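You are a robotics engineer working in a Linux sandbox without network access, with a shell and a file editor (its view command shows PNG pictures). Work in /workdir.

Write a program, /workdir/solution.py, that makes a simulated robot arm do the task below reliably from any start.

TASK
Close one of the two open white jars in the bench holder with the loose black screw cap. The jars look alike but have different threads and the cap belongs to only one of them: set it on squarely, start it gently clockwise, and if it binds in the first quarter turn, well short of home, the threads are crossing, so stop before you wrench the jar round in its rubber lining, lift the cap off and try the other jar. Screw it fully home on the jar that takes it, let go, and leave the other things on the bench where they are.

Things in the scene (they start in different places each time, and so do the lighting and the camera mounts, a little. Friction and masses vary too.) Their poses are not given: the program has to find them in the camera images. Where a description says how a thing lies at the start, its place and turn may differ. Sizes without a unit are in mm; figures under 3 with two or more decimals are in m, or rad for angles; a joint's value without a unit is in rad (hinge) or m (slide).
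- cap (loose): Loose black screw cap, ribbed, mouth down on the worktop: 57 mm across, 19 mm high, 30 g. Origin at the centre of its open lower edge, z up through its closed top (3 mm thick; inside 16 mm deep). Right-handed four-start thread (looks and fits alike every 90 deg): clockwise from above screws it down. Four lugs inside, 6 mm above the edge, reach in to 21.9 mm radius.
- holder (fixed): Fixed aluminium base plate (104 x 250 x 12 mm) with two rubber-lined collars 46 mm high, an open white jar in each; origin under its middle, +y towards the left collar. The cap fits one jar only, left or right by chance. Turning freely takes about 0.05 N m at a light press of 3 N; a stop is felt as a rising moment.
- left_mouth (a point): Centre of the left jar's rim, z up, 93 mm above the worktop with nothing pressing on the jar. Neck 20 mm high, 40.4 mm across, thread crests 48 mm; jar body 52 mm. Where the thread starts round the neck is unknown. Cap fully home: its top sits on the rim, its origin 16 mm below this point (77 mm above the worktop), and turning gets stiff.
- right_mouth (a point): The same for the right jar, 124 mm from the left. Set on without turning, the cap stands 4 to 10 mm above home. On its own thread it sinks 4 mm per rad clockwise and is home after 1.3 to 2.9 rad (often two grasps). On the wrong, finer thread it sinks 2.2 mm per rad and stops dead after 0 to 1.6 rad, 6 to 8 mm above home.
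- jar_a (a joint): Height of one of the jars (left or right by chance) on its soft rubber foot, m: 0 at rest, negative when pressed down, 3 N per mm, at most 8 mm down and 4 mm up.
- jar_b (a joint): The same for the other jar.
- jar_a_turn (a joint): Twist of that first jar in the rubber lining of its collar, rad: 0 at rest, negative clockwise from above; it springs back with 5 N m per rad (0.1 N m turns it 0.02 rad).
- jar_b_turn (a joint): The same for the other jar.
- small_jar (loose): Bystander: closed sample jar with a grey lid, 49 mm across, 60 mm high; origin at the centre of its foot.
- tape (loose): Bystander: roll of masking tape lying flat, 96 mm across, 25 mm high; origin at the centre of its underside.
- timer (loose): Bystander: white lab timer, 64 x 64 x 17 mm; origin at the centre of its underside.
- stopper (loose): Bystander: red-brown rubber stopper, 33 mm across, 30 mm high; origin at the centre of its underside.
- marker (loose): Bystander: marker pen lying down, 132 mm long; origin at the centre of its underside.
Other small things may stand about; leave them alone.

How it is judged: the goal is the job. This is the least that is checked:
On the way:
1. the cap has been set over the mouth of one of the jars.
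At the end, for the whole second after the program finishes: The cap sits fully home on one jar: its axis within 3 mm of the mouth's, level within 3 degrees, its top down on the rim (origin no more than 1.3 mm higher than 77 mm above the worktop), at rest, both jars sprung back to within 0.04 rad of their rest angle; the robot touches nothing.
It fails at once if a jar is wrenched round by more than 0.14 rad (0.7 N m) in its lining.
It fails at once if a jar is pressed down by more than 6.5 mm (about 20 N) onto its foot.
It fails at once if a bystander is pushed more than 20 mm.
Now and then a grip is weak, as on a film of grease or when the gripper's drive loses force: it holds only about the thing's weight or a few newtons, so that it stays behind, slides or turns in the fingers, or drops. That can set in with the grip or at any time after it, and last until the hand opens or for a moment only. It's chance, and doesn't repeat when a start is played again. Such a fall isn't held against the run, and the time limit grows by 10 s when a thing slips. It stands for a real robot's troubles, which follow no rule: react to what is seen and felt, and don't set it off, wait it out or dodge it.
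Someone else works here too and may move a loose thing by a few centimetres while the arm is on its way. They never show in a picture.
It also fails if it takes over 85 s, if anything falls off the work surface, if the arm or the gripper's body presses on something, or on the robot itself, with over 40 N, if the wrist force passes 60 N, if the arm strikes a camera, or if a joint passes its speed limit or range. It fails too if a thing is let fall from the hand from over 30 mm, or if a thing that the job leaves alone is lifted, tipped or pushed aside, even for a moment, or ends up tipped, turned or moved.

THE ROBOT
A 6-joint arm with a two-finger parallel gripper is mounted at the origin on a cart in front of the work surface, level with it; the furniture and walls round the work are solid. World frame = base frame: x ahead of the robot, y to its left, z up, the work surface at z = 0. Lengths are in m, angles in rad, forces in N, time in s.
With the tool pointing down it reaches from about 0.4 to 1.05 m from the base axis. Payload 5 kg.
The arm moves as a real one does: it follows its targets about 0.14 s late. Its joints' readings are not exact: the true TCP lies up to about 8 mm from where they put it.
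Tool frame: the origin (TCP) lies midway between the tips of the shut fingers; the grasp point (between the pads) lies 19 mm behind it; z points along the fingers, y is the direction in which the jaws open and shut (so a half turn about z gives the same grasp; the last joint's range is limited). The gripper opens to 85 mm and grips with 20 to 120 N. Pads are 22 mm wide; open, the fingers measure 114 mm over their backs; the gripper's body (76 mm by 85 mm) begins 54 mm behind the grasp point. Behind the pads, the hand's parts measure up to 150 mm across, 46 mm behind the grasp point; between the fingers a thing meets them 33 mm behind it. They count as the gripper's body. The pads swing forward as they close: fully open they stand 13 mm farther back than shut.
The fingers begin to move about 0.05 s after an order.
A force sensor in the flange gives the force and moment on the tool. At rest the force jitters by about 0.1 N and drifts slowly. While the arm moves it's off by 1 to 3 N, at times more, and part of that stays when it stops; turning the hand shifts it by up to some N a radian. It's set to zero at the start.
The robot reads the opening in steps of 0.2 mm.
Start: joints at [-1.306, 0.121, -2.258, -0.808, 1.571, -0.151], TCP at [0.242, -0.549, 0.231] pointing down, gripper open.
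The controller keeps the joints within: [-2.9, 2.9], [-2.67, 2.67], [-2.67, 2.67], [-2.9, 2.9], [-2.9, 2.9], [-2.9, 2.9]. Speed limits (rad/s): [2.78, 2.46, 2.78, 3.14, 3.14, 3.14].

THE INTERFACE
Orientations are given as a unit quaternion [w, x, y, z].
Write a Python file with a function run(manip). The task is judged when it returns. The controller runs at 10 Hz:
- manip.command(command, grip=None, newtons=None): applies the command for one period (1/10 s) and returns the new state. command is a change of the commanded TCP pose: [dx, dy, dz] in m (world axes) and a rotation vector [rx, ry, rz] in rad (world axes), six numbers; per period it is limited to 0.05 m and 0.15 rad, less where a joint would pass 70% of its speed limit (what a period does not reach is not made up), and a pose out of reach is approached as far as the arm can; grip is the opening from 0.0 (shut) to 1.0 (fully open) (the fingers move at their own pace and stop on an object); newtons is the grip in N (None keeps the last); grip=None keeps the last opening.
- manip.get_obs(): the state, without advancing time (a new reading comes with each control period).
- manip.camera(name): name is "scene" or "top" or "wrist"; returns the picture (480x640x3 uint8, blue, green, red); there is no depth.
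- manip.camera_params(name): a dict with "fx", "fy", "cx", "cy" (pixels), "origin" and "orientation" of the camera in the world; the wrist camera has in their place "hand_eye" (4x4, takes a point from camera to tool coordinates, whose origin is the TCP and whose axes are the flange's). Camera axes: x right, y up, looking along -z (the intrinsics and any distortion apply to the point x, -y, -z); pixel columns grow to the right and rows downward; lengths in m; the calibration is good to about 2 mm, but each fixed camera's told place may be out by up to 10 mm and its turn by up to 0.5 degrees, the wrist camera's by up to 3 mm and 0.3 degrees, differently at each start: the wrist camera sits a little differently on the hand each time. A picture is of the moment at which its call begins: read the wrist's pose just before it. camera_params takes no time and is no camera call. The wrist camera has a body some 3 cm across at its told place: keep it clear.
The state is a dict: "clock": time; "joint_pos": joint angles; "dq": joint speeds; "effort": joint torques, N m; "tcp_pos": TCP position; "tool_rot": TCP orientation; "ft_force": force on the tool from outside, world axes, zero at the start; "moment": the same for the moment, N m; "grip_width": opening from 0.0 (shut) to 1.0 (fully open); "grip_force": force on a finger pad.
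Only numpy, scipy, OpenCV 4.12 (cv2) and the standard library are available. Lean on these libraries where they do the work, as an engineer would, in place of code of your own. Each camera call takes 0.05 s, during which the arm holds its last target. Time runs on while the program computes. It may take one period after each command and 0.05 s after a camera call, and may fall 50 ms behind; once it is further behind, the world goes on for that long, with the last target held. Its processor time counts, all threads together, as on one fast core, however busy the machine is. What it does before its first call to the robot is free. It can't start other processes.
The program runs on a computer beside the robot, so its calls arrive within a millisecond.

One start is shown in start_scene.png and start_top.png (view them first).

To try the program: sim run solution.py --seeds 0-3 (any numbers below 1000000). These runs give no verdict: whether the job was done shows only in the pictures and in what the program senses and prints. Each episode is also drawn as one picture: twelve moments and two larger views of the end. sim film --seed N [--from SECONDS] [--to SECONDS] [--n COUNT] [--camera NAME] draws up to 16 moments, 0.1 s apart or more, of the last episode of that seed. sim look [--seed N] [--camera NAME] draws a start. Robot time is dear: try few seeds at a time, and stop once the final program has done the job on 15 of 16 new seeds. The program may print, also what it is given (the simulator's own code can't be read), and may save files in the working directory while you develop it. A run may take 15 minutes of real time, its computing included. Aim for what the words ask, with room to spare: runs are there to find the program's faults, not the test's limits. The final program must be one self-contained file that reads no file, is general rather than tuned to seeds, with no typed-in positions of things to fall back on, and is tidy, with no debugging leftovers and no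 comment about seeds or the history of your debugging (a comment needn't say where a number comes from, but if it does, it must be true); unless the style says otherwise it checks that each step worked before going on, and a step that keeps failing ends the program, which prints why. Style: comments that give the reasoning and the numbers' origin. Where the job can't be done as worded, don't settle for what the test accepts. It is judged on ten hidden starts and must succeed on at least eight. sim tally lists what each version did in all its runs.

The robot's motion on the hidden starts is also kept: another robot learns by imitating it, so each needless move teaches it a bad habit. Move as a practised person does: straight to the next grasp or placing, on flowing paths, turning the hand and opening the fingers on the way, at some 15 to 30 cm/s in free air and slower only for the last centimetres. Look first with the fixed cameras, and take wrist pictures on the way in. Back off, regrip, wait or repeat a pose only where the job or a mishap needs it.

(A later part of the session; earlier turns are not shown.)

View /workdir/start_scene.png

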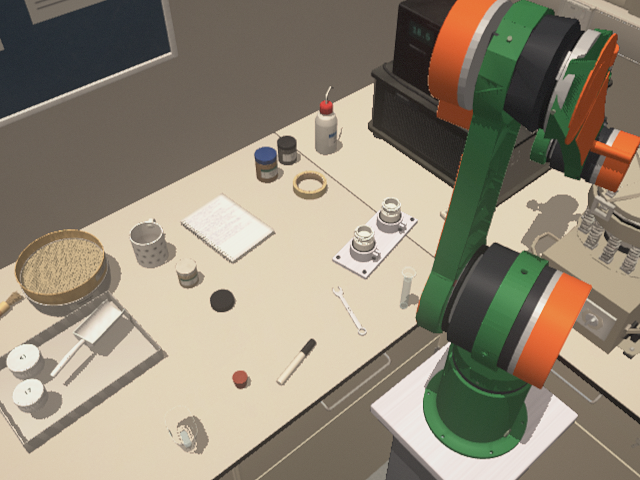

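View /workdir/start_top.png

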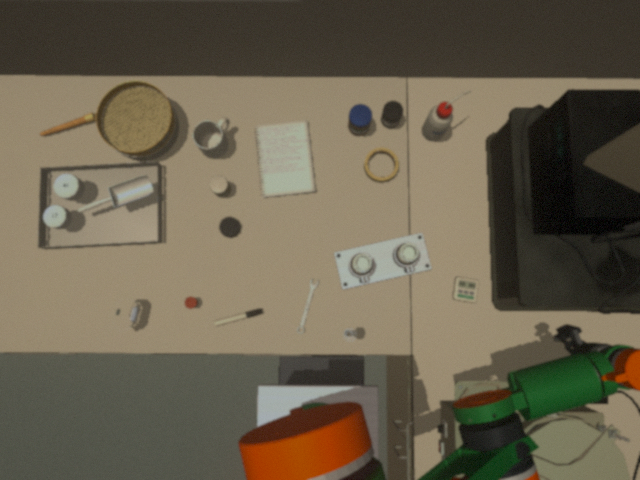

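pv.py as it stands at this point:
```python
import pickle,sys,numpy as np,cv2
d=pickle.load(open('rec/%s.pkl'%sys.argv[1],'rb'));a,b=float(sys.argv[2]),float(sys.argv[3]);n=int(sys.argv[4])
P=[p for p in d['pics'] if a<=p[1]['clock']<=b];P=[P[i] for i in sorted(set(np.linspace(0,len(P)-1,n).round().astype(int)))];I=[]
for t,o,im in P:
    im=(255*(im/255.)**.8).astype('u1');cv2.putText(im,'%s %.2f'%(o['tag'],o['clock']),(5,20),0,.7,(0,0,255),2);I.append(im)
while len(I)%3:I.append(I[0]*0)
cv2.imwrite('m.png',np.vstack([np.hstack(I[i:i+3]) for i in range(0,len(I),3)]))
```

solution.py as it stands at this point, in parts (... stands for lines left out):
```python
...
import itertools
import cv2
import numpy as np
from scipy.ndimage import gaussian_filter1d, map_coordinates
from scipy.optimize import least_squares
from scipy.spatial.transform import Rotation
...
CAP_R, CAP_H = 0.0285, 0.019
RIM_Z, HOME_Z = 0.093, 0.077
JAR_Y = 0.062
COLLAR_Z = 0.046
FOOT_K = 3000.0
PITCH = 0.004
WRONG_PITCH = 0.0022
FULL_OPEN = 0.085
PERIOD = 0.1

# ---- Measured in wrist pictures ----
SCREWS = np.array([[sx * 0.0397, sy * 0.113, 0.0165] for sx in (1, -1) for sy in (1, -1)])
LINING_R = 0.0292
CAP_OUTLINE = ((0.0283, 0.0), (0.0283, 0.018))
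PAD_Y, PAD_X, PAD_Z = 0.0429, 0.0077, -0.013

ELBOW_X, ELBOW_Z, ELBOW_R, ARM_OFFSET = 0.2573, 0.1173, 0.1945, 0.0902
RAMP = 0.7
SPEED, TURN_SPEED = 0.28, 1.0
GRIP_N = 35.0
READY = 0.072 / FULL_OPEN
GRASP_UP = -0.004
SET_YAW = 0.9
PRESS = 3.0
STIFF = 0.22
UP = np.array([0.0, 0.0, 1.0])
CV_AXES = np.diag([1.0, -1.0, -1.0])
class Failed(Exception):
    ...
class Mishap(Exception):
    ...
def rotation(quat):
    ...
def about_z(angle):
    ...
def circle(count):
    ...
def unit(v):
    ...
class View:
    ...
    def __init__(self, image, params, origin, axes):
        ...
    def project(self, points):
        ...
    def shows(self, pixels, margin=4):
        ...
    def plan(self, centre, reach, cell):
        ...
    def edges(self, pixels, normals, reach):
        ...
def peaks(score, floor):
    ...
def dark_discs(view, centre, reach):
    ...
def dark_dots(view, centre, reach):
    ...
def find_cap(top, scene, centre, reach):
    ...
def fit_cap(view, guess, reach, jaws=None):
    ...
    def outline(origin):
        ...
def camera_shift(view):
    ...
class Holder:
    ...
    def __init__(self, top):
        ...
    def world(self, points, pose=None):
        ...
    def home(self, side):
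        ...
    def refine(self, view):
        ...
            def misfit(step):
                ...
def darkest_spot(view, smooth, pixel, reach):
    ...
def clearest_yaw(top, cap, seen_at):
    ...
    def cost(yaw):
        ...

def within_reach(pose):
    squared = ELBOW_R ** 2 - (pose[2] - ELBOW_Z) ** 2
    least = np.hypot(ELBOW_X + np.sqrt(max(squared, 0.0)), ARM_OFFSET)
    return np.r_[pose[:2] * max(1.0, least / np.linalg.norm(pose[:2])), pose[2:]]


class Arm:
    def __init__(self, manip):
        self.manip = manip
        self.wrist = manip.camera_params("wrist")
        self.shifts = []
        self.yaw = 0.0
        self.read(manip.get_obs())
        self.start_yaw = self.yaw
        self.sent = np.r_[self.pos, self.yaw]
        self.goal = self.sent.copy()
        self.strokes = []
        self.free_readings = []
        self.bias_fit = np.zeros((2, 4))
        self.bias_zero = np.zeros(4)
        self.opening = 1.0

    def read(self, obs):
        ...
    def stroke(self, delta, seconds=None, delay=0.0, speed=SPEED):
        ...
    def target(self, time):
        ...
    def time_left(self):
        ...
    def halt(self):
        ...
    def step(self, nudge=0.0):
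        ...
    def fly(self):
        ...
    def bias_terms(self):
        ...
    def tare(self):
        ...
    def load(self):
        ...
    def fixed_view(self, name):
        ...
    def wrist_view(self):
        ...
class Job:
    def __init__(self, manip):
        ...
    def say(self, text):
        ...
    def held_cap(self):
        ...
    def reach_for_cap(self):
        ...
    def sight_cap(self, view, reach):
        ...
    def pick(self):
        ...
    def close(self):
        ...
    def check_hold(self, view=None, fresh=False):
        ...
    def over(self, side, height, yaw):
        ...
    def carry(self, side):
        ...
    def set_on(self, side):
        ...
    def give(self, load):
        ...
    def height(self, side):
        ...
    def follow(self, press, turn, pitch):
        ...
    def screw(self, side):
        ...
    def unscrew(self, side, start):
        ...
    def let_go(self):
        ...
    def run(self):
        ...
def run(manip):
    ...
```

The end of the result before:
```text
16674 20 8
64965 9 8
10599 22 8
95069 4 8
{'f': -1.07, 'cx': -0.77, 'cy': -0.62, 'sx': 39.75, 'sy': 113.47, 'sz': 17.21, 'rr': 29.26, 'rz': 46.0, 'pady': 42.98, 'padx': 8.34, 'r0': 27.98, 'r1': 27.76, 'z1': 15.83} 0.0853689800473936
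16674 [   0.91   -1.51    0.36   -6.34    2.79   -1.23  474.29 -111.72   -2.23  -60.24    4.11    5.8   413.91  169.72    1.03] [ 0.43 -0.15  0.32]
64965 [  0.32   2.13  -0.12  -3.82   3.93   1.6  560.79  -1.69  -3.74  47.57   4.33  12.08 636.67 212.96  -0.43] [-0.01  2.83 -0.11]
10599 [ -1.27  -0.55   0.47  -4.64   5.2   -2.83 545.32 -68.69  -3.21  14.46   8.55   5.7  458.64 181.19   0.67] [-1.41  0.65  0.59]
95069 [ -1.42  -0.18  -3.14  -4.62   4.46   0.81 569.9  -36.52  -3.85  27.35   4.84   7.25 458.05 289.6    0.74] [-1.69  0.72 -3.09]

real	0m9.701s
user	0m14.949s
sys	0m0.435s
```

```bash
cd /workdir; python3 - <<'E'
s=open('solution.py').read()
s=s.replace("[sx * 0.0397, sy * 0.113, 0.0165]","[sx * 0.03975, sy * 0.1134, 0.0172]").replace("LINING_R = 0.0292","LINING_R = 0.02925")
s=s.replace("((0.0283, 0.0), (0.0283, 0.018))","((0.028, 0.0), (0.02776, 0.0158))").replace("0.0429, 0.0077, -0.013","0.043, 0.0083, -0.013\nLENS_FIX = {'fx': -1.1, 'fy': -1.1, 'cx': -0.8, 'cy': -0.6}\nMOUNT_FIX = np.array([-0.0048, 0.0041, 0.0])")
s=s.replace('''        self.wrist = manip.camera_params("wrist")
''','''        self.wrist = corrected(manip.camera_params("wrist"))
''')
s=s.replace('''class Arm:
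''','''def corrected(params):
    mount = np.array(params["hand_eye"])
    mount[:3, :3] = Rotation.from_rotvec(MOUNT_FIX).as_matrix() @ mount[:3, :3]
    return {"hand_eye": mount, **{key: params[key] + fix for key, fix in LENS_FIX.items()}}


class Arm:
''')
open('solution.py','w').write(s)
E
cat > rep.py <<'E'
from solution import *
import pickle,sys
np.set_printoptions(precision=1,suppress=True,linewidth=220)
for n in sys.argv[1:]:
    d=pickle.load(open('rec/%s.pkl'%n,'rb'));wp=corrected(d['P']['wrist']);H=wp['hand_eye']
    S=[camera_shift(View(im,wp,H[:3,3],H[:3,:3])) for c,o,im in d['pics'] if c=='wrist' and o['grip_width']>.99];sh=np.median([s for s in S if s is not None],0)
    tp=d['P']['top'];h=Holder(View(d['pics'][0][2],tp,tp['origin'],rotation(tp['orientation'])));print(n,sh*1e3,len(S),sum(s is None for s in S))
    for c,o,im in d['pics']:
        if c!='wrist':continue
        R=rotation(o['tool_rot']);v=View(im,wp,o['tcp_pos']+R@(H[:3,3]+sh),R@H[:3,:3]);s='%5.2f %-8s z%4.0f '%(o['clock'],o['tag'][:8],o['tcp_pos'][2]*1e3)
        if o['tag'].startswith('pick'):
            if o['tcp_pos'][2]<.12:
                c=fit_cap(v,o['cap'],12);print(s,None if c is None else c*1e3)
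            continue
        ok=h.refine(v);s+='%-5s %s %s'%(ok,h.home(1)*1e3,h.home(-1)*1e3)
        if o['in_hand'] is not None:
            g=o['tcp_pos']+R@o['in_hand'] if o['grip_width']<.9 else h.home(-1)
            c=fit_cap(v,g,10,R[:,1] if o['grip_width']<.9 else None)
            if c is None:s+=' nocap'
            else:s+=' ih %s rel %s F %.1f yaw %.1f'%(R.T@(c-o['tcp_pos'])*1e3,min((c-h.home(k) for k in(1,-1)),key=np.linalg.norm)*1e3,o['load'][2],o['yaw'])
        print(s)
E
python3 rep.py 16674 64965 95069; python3 pv.py 95069 8 34 9
```

View /workdir/m.png

```text
16674 [ 0.7 -1.2  0.3] 15 3
 1.40 reach_fo z 246 False [519.9 -59.4  77. ] [ 448.9 -161.    77. ]
 1.75 reach_fo z 252 True  [510.4 -60.2  74.3] [ 440.1 -162.3   74.3]
 2.10 reach_fo z 256 True  [510.1 -60.4  73.7] [ 439.8 -162.5   73.7]
 2.45 reach_fo z 250 True  [509.8 -60.7  73.2] [ 439.5 -162.9   73.2]
 3.70 pick<run z 106  [413.7 169.5   0.3]
 3.85 pick<run z  81  [413.7 169.6   0.6]
 4.00 pick<run z  63  [413.8 169.6   0.8]
 4.15 pick<run z  54  [413.8 169.6   0.9]
 4.30 pick<run z  51  [413.9 169.7   0.9]
 4.45 pick<run z  52  [413.8 169.6   0.8]
 4.60 pick<run z  49  [413.9 169.7   0.9]
 4.75 pick<run z  40  [413.9 169.6   0.9]
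 4.90 pick<run z  28  [414.  169.7   1. ]
 5.75 close<pi z   0 False [509.8 -60.7  73.2] [ 439.5 -162.9   73.2] ih [ 3.6 -0.3 -1.4] rel [-94.8 230.8 -71.5] F 3.3 yaw 0.9
 6.40 carry<ru z  40 False [509.8 -60.7  73.2] [ 439.5 -162.9   73.2] ih [ 3.8 -0.3 -1.5] rel [-94.7 231.  -31.8] F -1.8 yaw 0.9
 6.55 carry<ru z  67 False [509.8 -60.7  73.2] [ 439.5 -162.9   73.2] ih [ 3.5 -0.3 -1.2] rel [-85.1 233.   -4.8] F 0.2 yaw 0.9
 6.70 carry<ru z  88 False [509.8 -60.7  73.2] [ 439.5 -162.9   73.2] ih [ 3.6 -0.2 -1.3] rel [-79.7 229.   15.7] F 0.4 yaw 0.9
 6.85 carry<ru z 108 False [509.8 -60.7  73.2] [ 439.5 -162.9   73.2] ih [ 3.5 -0.3 -1.1] rel [-70.8 215.1  35.9] F 0.9 yaw 0.9
 7.00 carry<ru z 118 False [509.8 -60.7  73.2] [ 439.5 -162.9   73.2] ih [ 3.5 -0.2 -1. ] rel [-62.4 191.1  45.4] F -0.2 yaw 0.9
 7.15 carry<ru z 117 False [509.8 -60.7  73.2] [ 439.5 -162.9   73.2] ih [ 3.5 -0.3 -1.1] rel [-55.3 158.3  45.2] F 1.2 yaw 0.9
 7.30 carry<ru z 115 True  [509.6 -62.2  72.9] [ 440.2 -165.    72.9] ih [ 3.6 -0.3 -1.2] rel [-48.  121.   43.4] F -1.3 yaw 0.9
 7.45 carry<ru z 115 True  [509.4 -61.   74.3] [ 440.6 -164.2   74.3] ih [ 3.6 -0.3 -1.1] rel [-32.7  81.7  42.2] F -0.8 yaw 0.9
 7.60 carry<ru z 116 True  [509.5 -60.7  74.5] [ 439.5 -163.1   74.5] ih [ 3.6 -0.3 -1.2] rel [-18.7  49.2  42.3] F -1.3 yaw 0.9
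 7.75 carry<ru z 115 True  [509.6 -60.8  74.5] [ 439.6 -163.1   74.5] ih [ 3.6 -0.3 -1.3] rel [-9.1 25.4 41.9] F -0.1 yaw 0.9
 7.90 carry<ru z 114 True  [509.7 -60.7  74.8] [ 439.8 -163.1   74.8] ih [ 3.5 -0.3 -1.2] rel [-2.7 10.2 39.9] F 0.2 yaw 0.9
 8.05 carry<ru z 110 True  [509.7 -60.7  74.9] [ 439.8 -163.1   74.9] ih [ 3.6 -0.3 -1.3] rel [-0.4  3.6 35.9] F -0.8 yaw 0.9
 8.20 carry<ru z 106 True  [509.7 -60.7  74.9] [ 439.7 -163.1   74.9] ih [ 3.6 -0.3 -1.2] rel [-0.4  2.6 32.4] F -0.2 yaw 0.9
 8.35 carry<ru z 104 True  [509.7 -60.7  74.8] [ 439.7 -163.1   74.8] ih [ 3.6 -0.3 -1.2] rel [-0.1  2.5 30.1] F 0.5 yaw 0.9
 8.50 carry<ru z 102 True  [509.7 -60.7  74.9] [ 439.7 -163.1   74.9] ih [ 3.6 -0.3 -1.3] rel [ 0.4  2.1 27.9] F -0.2 yaw 0.9
 8.65 carry<ru z 100 True  [509.7 -60.7  74.9] [ 439.8 -163.1   74.9] ih [ 3.7 -0.3 -1.3] rel [ 0.3  2.  26.5] F -0.6 yaw 0.9
14.10 screw<ru z  81 True  [510.1 -61.2  75. ] [ 439.9 -163.4   75. ] ih [ 3.7 -0.2 -1.6] rel [1.8 0.2 8. ] F 4.7 yaw 0.0
16.95 carry<ru z 108 True  [509.7 -60.7  75. ] [ 439.7 -163.    75. ] ih [ 3.6 -0.3 -1.3] rel [-5.  -7.1 34.3] F -1.0 yaw 0.9
17.10 carry<ru z 112 True  [509.7 -60.6  75.2] [ 439.7 -163.    75.2] ih [ 3.6 -0.3 -1.3] rel [-13.9 -19.6  37.7] F 0.2 yaw 0.9
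17.25 carry<ru z 115 True  [509.6 -60.6  75.2] [ 439.8 -163.1   75.2] ih [ 3.6 -0.3 -1.3] rel [-26.8 -38.9  40.8] F 0.1 yaw 0.9
17.40 carry<ru z 116 False [509.6 -60.6  75.2] [ 439.8 -163.1   75.2] ih [ 3.6 -0.3 -1.2] rel [28.1 41.6 42.2] F -0.8 yaw 0.9
17.55 carry<ru z 115 False [509.6 -60.6  75.2] [ 439.8 -163.1   75.2] ih [ 3.4 -0.2 -1. ] rel [14.2 21.4 41.2] F -1.8 yaw 0.9
17.70 carry<ru z 115 False [509.6 -60.6  75.2] [ 439.8 -163.1   75.2] ih [ 3.6 -0.3 -1.2] rel [ 5.9  7.9 40.6] F -0.2 yaw 0.9
17.85 carry<ru z 112 False [509.6 -60.6  75.2] [ 439.8 -163.1   75.2] ih [ 3.6 -0.3 -1.2] rel [ 2.2  2.2 37.7] F -0.7 yaw 0.9
18.00 carry<ru z 107 False [509.6 -60.6  75.2] [ 439.8 -163.1   75.2] ih [ 3.6 -0.3 -1.2] rel [ 1.1  2.1 33.2] F 0.2 yaw 0.9
18.15 carry<ru z 104 False [509.6 -60.6  75.2] [ 439.8 -163.1   75.2] ih [ 3.6 -0.3 -1.2] rel [ 0.9  2.2 29.9] F -0.3 yaw 0.9
29.60 screw<ru z  75 True  [510.2 -61.3  75.6] [ 439.5 -163.2   75.6] ih [ 3.7 -0.3 -1.5] rel [-1.  -2.1  1. ] F 3.2 yaw -1.6
31.05 let_go<r z 147 True  [509.8 -61.2  76. ] [ 439.1 -163.1   76. ] ih [ 1.8  0.4 70.6] rel [ 0.  -1.   0.7] F -0.1 yaw -1.6
64965 [ 0.3  1.8 -0.2] 14 3
 1.40 reach_fo z 244 False [529.   68.3  77. ] [585.7 -41.9  77. ]
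 1.75 reach_fo z 248 False [529.   68.3  77. ] [585.7 -41.9  77. ]
 2.10 reach_fo z 252 False [529.   68.3  77. ] [585.7 -41.9  77. ]
 2.45 reach_fo z 258 True  [533.   53.7  71.9] [589.9 -56.5  71.9]
 2.80 reach_fo z 252 True  [533.   53.4  72.6] [590.  -56.7  72.6]
 4.05 pick<run z 105  [636.7 213.   -0.1]
 4.20 pick<run z  81  [636.7 213.   -0.2]
 4.35 pick<run z  64  [636.7 213.   -0.2]
 4.50 pick<run z  55  [636.7 213.   -0.2]
 4.65 pick<run z  48  [636.7 213.1  -0.3]
 4.80 pick<run z  41  [636.7 213.   -0.3]
 4.95 pick<run z  30  [636.7 213.   -0.3]
 6.10 close<pi z  -1 False [533.   53.4  72.6] [590.  -56.7  72.6] ih [ 3.4 -0.2 -0.9] rel [104.6 159.9 -72.7] F 8.1 yaw 1.4
 6.75 carry<ru z  42 False [533.   53.4  72.6] [590.  -56.7  72.6] ih [ 3.4 -0.2 -0.8] rel [104.2 159.8 -29.4] F -0.5 yaw 1.4
 6.90 carry<ru z  67 False [533.   53.4  72.6] [590.  -56.7  72.6] ih [ 3.4 -0.2 -0.7] rel [105.6 159.7  -4.6] F -0.9 yaw 1.4
 7.05 carry<ru z  87 False [533.   53.4  72.6] [590.  -56.7  72.6] ih [ 3.4 -0.2 -0.7] rel [100.8 154.1  15.4] F -1.5 yaw 1.4
 7.20 carry<ru z 106 False [533.   53.4  72.6] [590.  -56.7  72.6] ih [ 3.3 -0.2 -0.7] rel [ 92.8 141.2  34.4] F -0.7 yaw 1.4
 7.35 carry<ru z 115 False [533.   53.4  72.6] [590.  -56.7  72.6] ih [ 3.3 -0.2 -0.7] rel [ 79.  120.6  43.2] F 0.1 yaw 1.4
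 7.50 carry<ru z 115 False [533.   53.4  72.6] [590.  -56.7  72.6] ih [ 3.4 -0.2 -0.8] rel [59.8 92.7 43.4] F 0.7 yaw 1.4
 7.65 carry<ru z 114 False [533.   53.4  72.6] [590.  -56.7  72.6] ih [ 3.4 -0.2 -0.7] rel [37.7 61.2 41.7] F -0.4 yaw 1.4
 7.80 carry<ru z 114 True  [533.1  53.2  73.9] [590.2 -56.9  73.9] ih [ 3.5 -0.2 -0.9] rel [20.3 35.7 40.9] F 1.0 yaw 1.4
 7.95 carry<ru z 114 True  [533.1  53.8  75.7] [590.  -56.3  75.7] ih [ 3.4 -0.1 -0.9] rel [ 8.7 16.8 38.8] F 0.7 yaw 1.4
 8.10 carry<ru z 111 True  [532.9  53.8  75.7] [589.9 -56.3  75.7] ih [ 3.5 -0.2 -0.9] rel [ 1.8  6.4 36.1] F 0.2 yaw 1.4
 8.25 carry<ru z 107 False [532.9  53.8  75.7] [589.9 -56.3  75.7] ih [ 3.4 -0.2 -0.8] rel [-0.7  3.2 32.4] F -0.5 yaw 1.4
 8.40 carry<ru z 104 False [532.9  53.8  75.7] [589.9 -56.3  75.7] ih [ 3.5 -0.2 -0.9] rel [-1.4  3.1 29.5] F -0.0 yaw 1.4
 8.55 carry<ru z 103 False [532.9  53.8  75.7] [589.9 -56.3  75.7] ih [ 3.5 -0.2 -0.9] rel [-1.3  3.1 28.3] F 0.1 yaw 1.4
11.20 screw<ru z  86 False [532.9  53.8  75.7] [589.9 -56.3  75.7] ih [ 3.4 -0.1 -1. ] rel [ 0.2  2.7 11.5] F -0.5 yaw 1.4
12.05 screw<ru z  85 True  [533.1  53.7  75.8] [590.3 -56.3  75.8] ih [ 3.4 -0.1 -1. ] rel [ 0.8  2.2 10. ] F 4.2 yaw 1.2
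12.90 screw<ru z  85 True  [533.3  53.6  75.7] [590.4 -56.4  75.7] ih [ 3.4 -0.1 -1. ] rel [ 1.4  1.8 10.4] F 1.4 yaw 0.9
13.75 screw<ru z  84 True  [532.9  53.   73.2] [590.1 -57.1  73.2] ih [ 3.4 -0.1 -0.9] rel [ 2.3  1.9 12.2] F 2.1 yaw 0.7
14.60 screw<ru z  84 False [532.9  53.   73.2] [590.1 -57.1  73.2] ih [ 3.5 -0.1 -1. ] rel [ 2.7  1.3 11.3] F 2.7 yaw 0.4
15.45 screw<ru z  83 True  [532.8  52.8  72.7] [589.9 -57.3  72.7] ih [ 3.4 -0.1 -1. ] rel [ 2.9  0.7 11.3] F 3.6 yaw 0.2
16.30 screw<ru z  82 True  [532.8  52.8  72.5] [589.8 -57.3  72.5] ih [ 3.4 -0.2 -0.9] rel [ 2.9  0.2 10.7] F 3.9 yaw -0.0
17.15 screw<ru z  82 True  [532.7  52.8  72.4] [589.8 -57.3  72.4] ih [ 3.5 -0.3 -1.2] rel [ 2.9 -0.4 11.1] F 3.0 yaw -0.3
17.40 screw<ru z  82 True  [532.7  52.8  72.4] [589.8 -57.3  72.4] ih [ 3.5 -0.2 -1.2] rel [ 2.9 -0.4 11.1] F 2.5 yaw -0.3
21.15 carry<ru z 110 False [532.7  52.8  72.4] [589.8 -57.3  72.4] ih [ 3.5 -0.2 -0.9] rel [ 3.4 -6.3 38.4] F -1.9 yaw 1.4
21.30 carry<ru z 115 False [532.7  52.8  72.4] [589.8 -57.3  72.4] ih [ 3.5 -0.2 -0.9] rel [ 12.  -19.9  43.1] F 0.3 yaw 1.4
21.45 carry<ru z 118 False [532.7  52.8  72.4] [589.8 -57.3  72.4] ih [ 3.4 -0.2 -0.8] rel [ 22.6 -40.7  46.3] F 0.3 yaw 1.4
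21.60 carry<ru z 120 False [532.7  52.8  72.4] [589.8 -57.3  72.4] ih [ 3.5 -0.1 -0.9] rel [-21.1  45.6  48.7] F 0.1 yaw 1.4
21.75 carry<ru z 118 False [532.7  52.8  72.4] [589.8 -57.3  72.4] ih [ 3.4 -0.2 -0.8] rel [-11.1  24.4  46.2] F -0.1 yaw 1.4
21.90 carry<ru z 116 False [532.7  52.8  72.4] [589.8 -57.3  72.4] ih [ 3.4 -0.2 -0.8] rel [-4.  10.4 44.3] F 0.2 yaw 1.4
22.05 carry<ru z 113 False [532.7  52.8  72.4] [589.8 -57.3  72.4] ih [ 3.4 -0.2 -0.8] rel [-1.   4.5 41.9] F -0.3 yaw 1.4
22.20 carry<ru z 110 False [532.7  52.8  72.4] [589.8 -57.3  72.4] ih [ 3.4 -0.2 -0.8] rel [-0.6  3.9 38.8] F -0.0 yaw 1.4
22.35 carry<ru z 107 False [532.7  52.8  72.4] [589.8 -57.3  72.4] ih [ 3.4 -0.2 -0.8] rel [-0.6  3.9 35.8] F 0.5 yaw 1.4
25.60 screw<ru z  81 False [532.7  52.8  72.4] [589.8 -57.3  72.4] ih [ 3.4 -0.2 -0.8] rel [0.2 3.4 9.2] F 1.1 yaw 1.4
26.45 screw<ru z  80 False [532.7  52.8  72.4] [589.8 -57.3  72.4] ih [ 3.4 -0.2 -0.8] rel [0.7 3.2 8.5] F 0.3 yaw 1.2
27.30 screw<ru z  78 False [532.7  52.8  72.4] [589.8 -57.3  72.4] ih [ 3.4 -0.2 -0.7] rel [1.  3.  6.6] F 2.7 yaw 0.9
28.15 screw<ru z  77 False [532.7  52.8  72.4] [589.8 -57.3  72.4] ih [ 3.4 -0.2 -0.7] rel [1.5 2.5 5.4] F 3.5 yaw 0.7
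29.00 screw<ru z  76 False [532.7  52.8  72.4] [589.8 -57.3  72.4] ih [ 3.4 -0.2 -0.7] rel [2.1 2.  4.6] F 3.8 yaw 0.4
29.85 screw<ru z  76 False [532.7  52.8  72.4] [589.8 -57.3  72.4] ih [ 3.4 -0.2 -0.8] rel [2.6 1.4 3.9] F 2.4 yaw 0.2
30.70 screw<ru z  75 False [532.7  52.8  72.4] [589.8 -57.3  72.4] ih [ 3.5 -0.1 -1. ] rel [2.8 0.5 3.4] F 3.7 yaw -0.0
31.35 screw<ru z  75 False [532.7  52.8  72.4] [589.8 -57.3  72.4] ih [ 3.5 -0.2 -1.2] rel [2.8 0.3 3.6] F 4.1 yaw -0.1
32.80 let_go<r z 145 True  [532.9  53.   73.7] [590.1 -57.   73.7] ih [ 2.5 -0.2 68.1] rel [1.3 0.3 3. ] F 0.1 yaw -0.1
95069 [-1.4 -0.3 -3.1] 15 1
 1.40 reach_fo z 244 False [547.8  27.8  77. ] [581.7 -91.5  77. ]
 1.75 reach_fo z 249 False [547.8  27.8  77. ] [581.7 -91.5  77. ]
 2.10 reach_fo z 253 False [547.8  27.8  77. ] [581.7 -91.5  77. ]
 2.45 reach_fo z 257 True  [553.5  23.3  72.1] [587.  -96.   72.1]
 2.80 reach_fo z 247 True  [553.5  22.8  72.3] [587.1 -96.5  72.3]
 3.15 reach_fo z 222 True  [553.6  22.6  73.6] [587.3 -96.7  73.6]
 4.20 pick<run z 104  [458.1 289.4   0.6]
 4.35 pick<run z  81  [458.  289.5   0.7]
 4.50 pick<run z  63  [458.  289.5   0.7]
 4.65 pick<run z  53  [458.1 289.5   0.7]
 4.80 pick<run z  48  [458.  289.5   0.7]
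 4.95 pick<run z  41  [458.  289.5   0.7]
 5.10 pick<run z  30  [458.  289.5   0.8]
 6.25 close<pi z   0 False [553.6  22.6  73.6] [587.3 -96.7  73.6] ih [ 3.3 -0.3 -0.9] rel [-95.1 267.3 -72.5] F 5.8 yaw 1.7
 6.90 carry<ru z  42 False [553.6  22.6  73.6] [587.3 -96.7  73.6] ih [ 3.3 -0.3 -0.7] rel [-95.6 267.  -30.5] F -0.3 yaw 1.7
 7.05 carry<ru z  68 False [553.6  22.6  73.6] [587.3 -96.7  73.6] ih [ 3.3 -0.3 -0.7] rel [-93.2 267.3  -5.2] F 0.8 yaw 1.7
 7.20 carry<ru z  88 False [553.6  22.6  73.6] [587.3 -96.7  73.6] ih [ 3.3 -0.2 -0.7] rel [-92.  260.5  14.9] F -0.7 yaw 1.7
 7.35 carry<ru z 107 False [553.6  22.6  73.6] [587.3 -96.7  73.6] ih [ 3.3 -0.3 -0.7] rel [-85.8 246.   34.5] F 0.4 yaw 1.7
 7.50 carry<ru z 116 False [553.6  22.6  73.6] [587.3 -96.7  73.6] ih [ 3.2 -0.3 -0.6] rel [-77.  222.5  43.5] F 0.7 yaw 1.7
 7.65 carry<ru z 115 False [553.6  22.6  73.6] [587.3 -96.7  73.6] ih [ 3.2 -0.3 -0.6] rel [-66.9 190.   42.4] F 0.3 yaw 1.7
 7.80 carry<ru z 114 False [553.6  22.6  73.6] [587.3 -96.7  73.6] ih [ 3.2 -0.3 -0.6] rel [-54.1 151.4  41.1] F -1.1 yaw 1.7
 7.95 carry<ru z 113 False [553.6  22.6  73.6] [587.3 -96.7  73.6] ih [ 3.3 -0.3 -0.8] rel [-41.6 111.5  40.7] F -0.5 yaw 1.6
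 8.10 carry<ru z 114 False [553.6  22.6  73.6] [587.3 -96.7  73.6] ih [ 3.2 -0.3 -0.6] rel [-28.3  73.8  40.6] F -1.4 yaw 1.6
 8.25 carry<ru z 114 False [553.6  22.6  73.6] [587.3 -96.7  73.6] ih [ 3.3 -0.2 -0.8] rel [-17.3  43.2  40.8] F 1.1 yaw 1.6
 8.40 carry<ru z 113 True  [553.2  23.3  75. ] [586.8 -96.1  75. ] ih [ 3.3 -0.2 -0.8] rel [-9.1 20.6 38.9] F -0.8 yaw 1.6
 8.55 carry<ru z 111 False [553.2  23.3  75. ] [586.8 -96.1  75. ] ih [ 3.3 -0.2 -0.8] rel [-4.1  7.8 36.6] F -0.9 yaw 1.6
 8.70 carry<ru z 107 False [553.2  23.3  75. ] [586.8 -96.1  75. ] ih [ 3.3 -0.2 -0.8] rel [-2.6  2.8 32.6] F -0.3 yaw 1.6
 8.85 carry<ru z 103 False [553.2  23.3  75. ] [586.8 -96.1  75. ] ih [ 3.4 -0.2 -0.8] rel [-2.3  1.7 29.2] F -0.4 yaw 1.6
 9.00 carry<ru z 101 False [553.2  23.3  75. ] [586.8 -96.1  75. ] ih [ 3.3 -0.2 -0.8] rel [-1.6  0.4 26.4] F -0.5 yaw 1.6
11.55 screw<ru z  88 False [553.2  23.3  75. ] [586.8 -96.1  75. ] ih [ 3.2 -0.2 -0.8] rel [-0.5  1.9 13.5] F -0.1 yaw 1.6
12.40 screw<ru z  84 False [553.2  23.3  75. ] [586.8 -96.1  75. ] ih [ 3.3 -0.2 -0.8] rel [ 0.1  1.9 10.1] F 2.8 yaw 1.4
13.25 screw<ru z  83 False [553.2  23.3  75. ] [586.8 -96.1  75. ] ih [ 3.2 -0.3 -0.7] rel [0.7 1.7 8.8] F 4.2 yaw 1.1
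14.10 screw<ru z  83 False [553.2  23.3  75. ] [586.8 -96.1  75. ] ih [ 3.3 -0.2 -0.8] rel [1.4 1.6 8.4] F 3.7 yaw 0.9
14.95 screw<ru z  82 False [553.2  23.3  75. ] [586.8 -96.1  75. ] ih [ 3.3 -0.2 -0.9] rel [1.9 1.2 8.2] F 2.6 yaw 0.6
15.50 screw<ru z  82 False [553.2  23.3  75. ] [586.8 -96.1  75. ] ih [ 3.2 -0.3 -1. ] rel [2.  1.  8.1] F 3.4 yaw 0.6
18.65 carry<ru z 109 False [553.2  23.3  75. ] [586.8 -96.1  75. ] ih [ 3.3 -0.3 -0.8] rel [ 0.4 -8.  34.8] F -0.3 yaw 1.6
18.80 carry<ru z 114 False [553.2  23.3  75. ] [586.8 -96.1  75. ] ih [ 3.3 -0.3 -0.9] rel [  5.9 -22.8  39.3] F -0.6 yaw 1.6
18.95 carry<ru z 117 False [553.2  23.3  75. ] [586.8 -96.1  75. ] ih [ 3.2 -0.2 -0.7] rel [ 12.3 -45.4  42.4] F -0.6 yaw 1.6
19.10 carry<ru z 119 False [553.2  23.3  75. ] [586.8 -96.1  75. ] ih [ 3.3 -0.3 -0.8] rel [-13.2  48.1  45. ] F -0.3 yaw 1.6
19.25 carry<ru z 118 False [553.2  23.3  75. ] [586.8 -96.1  75. ] ih [ 3.4 -0.3 -0.9] rel [-7.3 25.3 43.4] F -0.3 yaw 1.6
19.40 carry<ru z 115 False [553.2  23.3  75. ] [586.8 -96.1  75. ] ih [ 3.3 -0.2 -0.7] rel [-3.2  9.9 41. ] F 0.3 yaw 1.6
19.55 carry<ru z 113 False [553.2  23.3  75. ] [586.8 -96.1  75. ] ih [ 3.2 -0.2 -0.6] rel [-1.6  3.4 38.2] F -0.2 yaw 1.6
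19.70 carry<ru z 110 False [553.2  23.3  75. ] [586.8 -96.1  75. ] ih [ 3.2 -0.3 -0.6] rel [-1.3  2.8 35.2] F -0.0 yaw 1.6
19.85 carry<ru z 107 False [553.2  23.3  75. ] [586.8 -96.1  75. ] ih [ 3.2 -0.3 -0.6] rel [-1.4  2.8 32.1] F -0.1 yaw 1.6
22.10 screw<ru z  88 False [553.2  23.3  75. ] [586.8 -96.1  75. ] ih [ 3.2 -0.3 -0.7] rel [-0.8  2.6 14. ] F 0.5 yaw 1.6
22.95 screw<ru z  85 False [553.2  23.3  75. ] [586.8 -96.1  75. ] ih [ 3.2 -0.2 -0.8] rel [-0.2  2.7 11.1] F 0.4 yaw 1.4
23.80 screw<ru z  83 False [553.2  23.3  75. ] [586.8 -96.1  75. ] ih [ 3.2 -0.2 -0.6] rel [0.5 2.5 8.7] F 4.7 yaw 1.1
24.65 screw<ru z  82 False [553.2  23.3  75. ] [586.8 -96.1  75. ] ih [ 3.2 -0.2 -0.7] rel [1.2 2.  7.8] F 3.9 yaw 0.9
25.50 screw<ru z  81 False [553.2  23.3  75. ] [586.8 -96.1  75. ] ih [ 3.2 -0.2 -0.7] rel [1.7 1.5 7. ] F 3.1 yaw 0.6
26.35 screw<ru z  81 False [553.2  23.3  75. ] [586.8 -96.1  75. ] ih [ 3.3 -0.2 -0.7] rel [2.2 0.9 6.4] F 1.9 yaw 0.4
27.20 screw<ru z  80 False [553.2  23.3  75. ] [586.8 -96.1  75. ] ih [ 3.3 -0.3 -0.8] rel [2.4 0.4 5.4] F 3.1 yaw 0.2
28.05 screw<ru z  79 True  [553.4  23.1  73.5] [587.2 -96.3  73.5] ih [ 3.3 -0.3 -0.8] rel [ 2.1 -0.   6.1] F 1.9 yaw -0.1
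28.90 screw<ru z  78 False [553.4  23.1  73.5] [587.2 -96.3  73.5] ih [ 3.3 -0.3 -0.9] rel [ 2.2 -0.7  5.2] F 2.6 yaw -0.3
29.75 screw<ru z  77 False [553.4  23.1  73.5] [587.2 -96.3  73.5] ih [ 3.3 -0.2 -0.9] rel [ 1.9 -1.5  4.2] F 2.7 yaw -0.6
30.60 screw<ru z  76 False [553.4  23.1  73.5] [587.2 -96.3  73.5] ih [ 3.3 -0.2 -0.9] rel [ 1.6 -2.   3.2] F 3.7 yaw -0.8
31.45 screw<ru z  75 False [553.4  23.1  73.5] [587.2 -96.3  73.5] ih [ 3.3 -0.2 -0.9] rel [ 1.1 -2.6  2.6] F 3.8 yaw -1.0
32.10 screw<ru z  75 False [553.4  23.1  73.5] [587.2 -96.3  73.5] ih [ 3.3 -0.2 -1. ] rel [ 0.7 -2.7  2.6] F 3.5 yaw -1.1
33.55 let_go<r z 145 False [553.4  23.1  73.5] [587.2 -96.3  73.5] ih [ 2.3 -0.6 68.3] rel [ 0.4 -1.4  3.2] F 0.1 yaw -1.1
```

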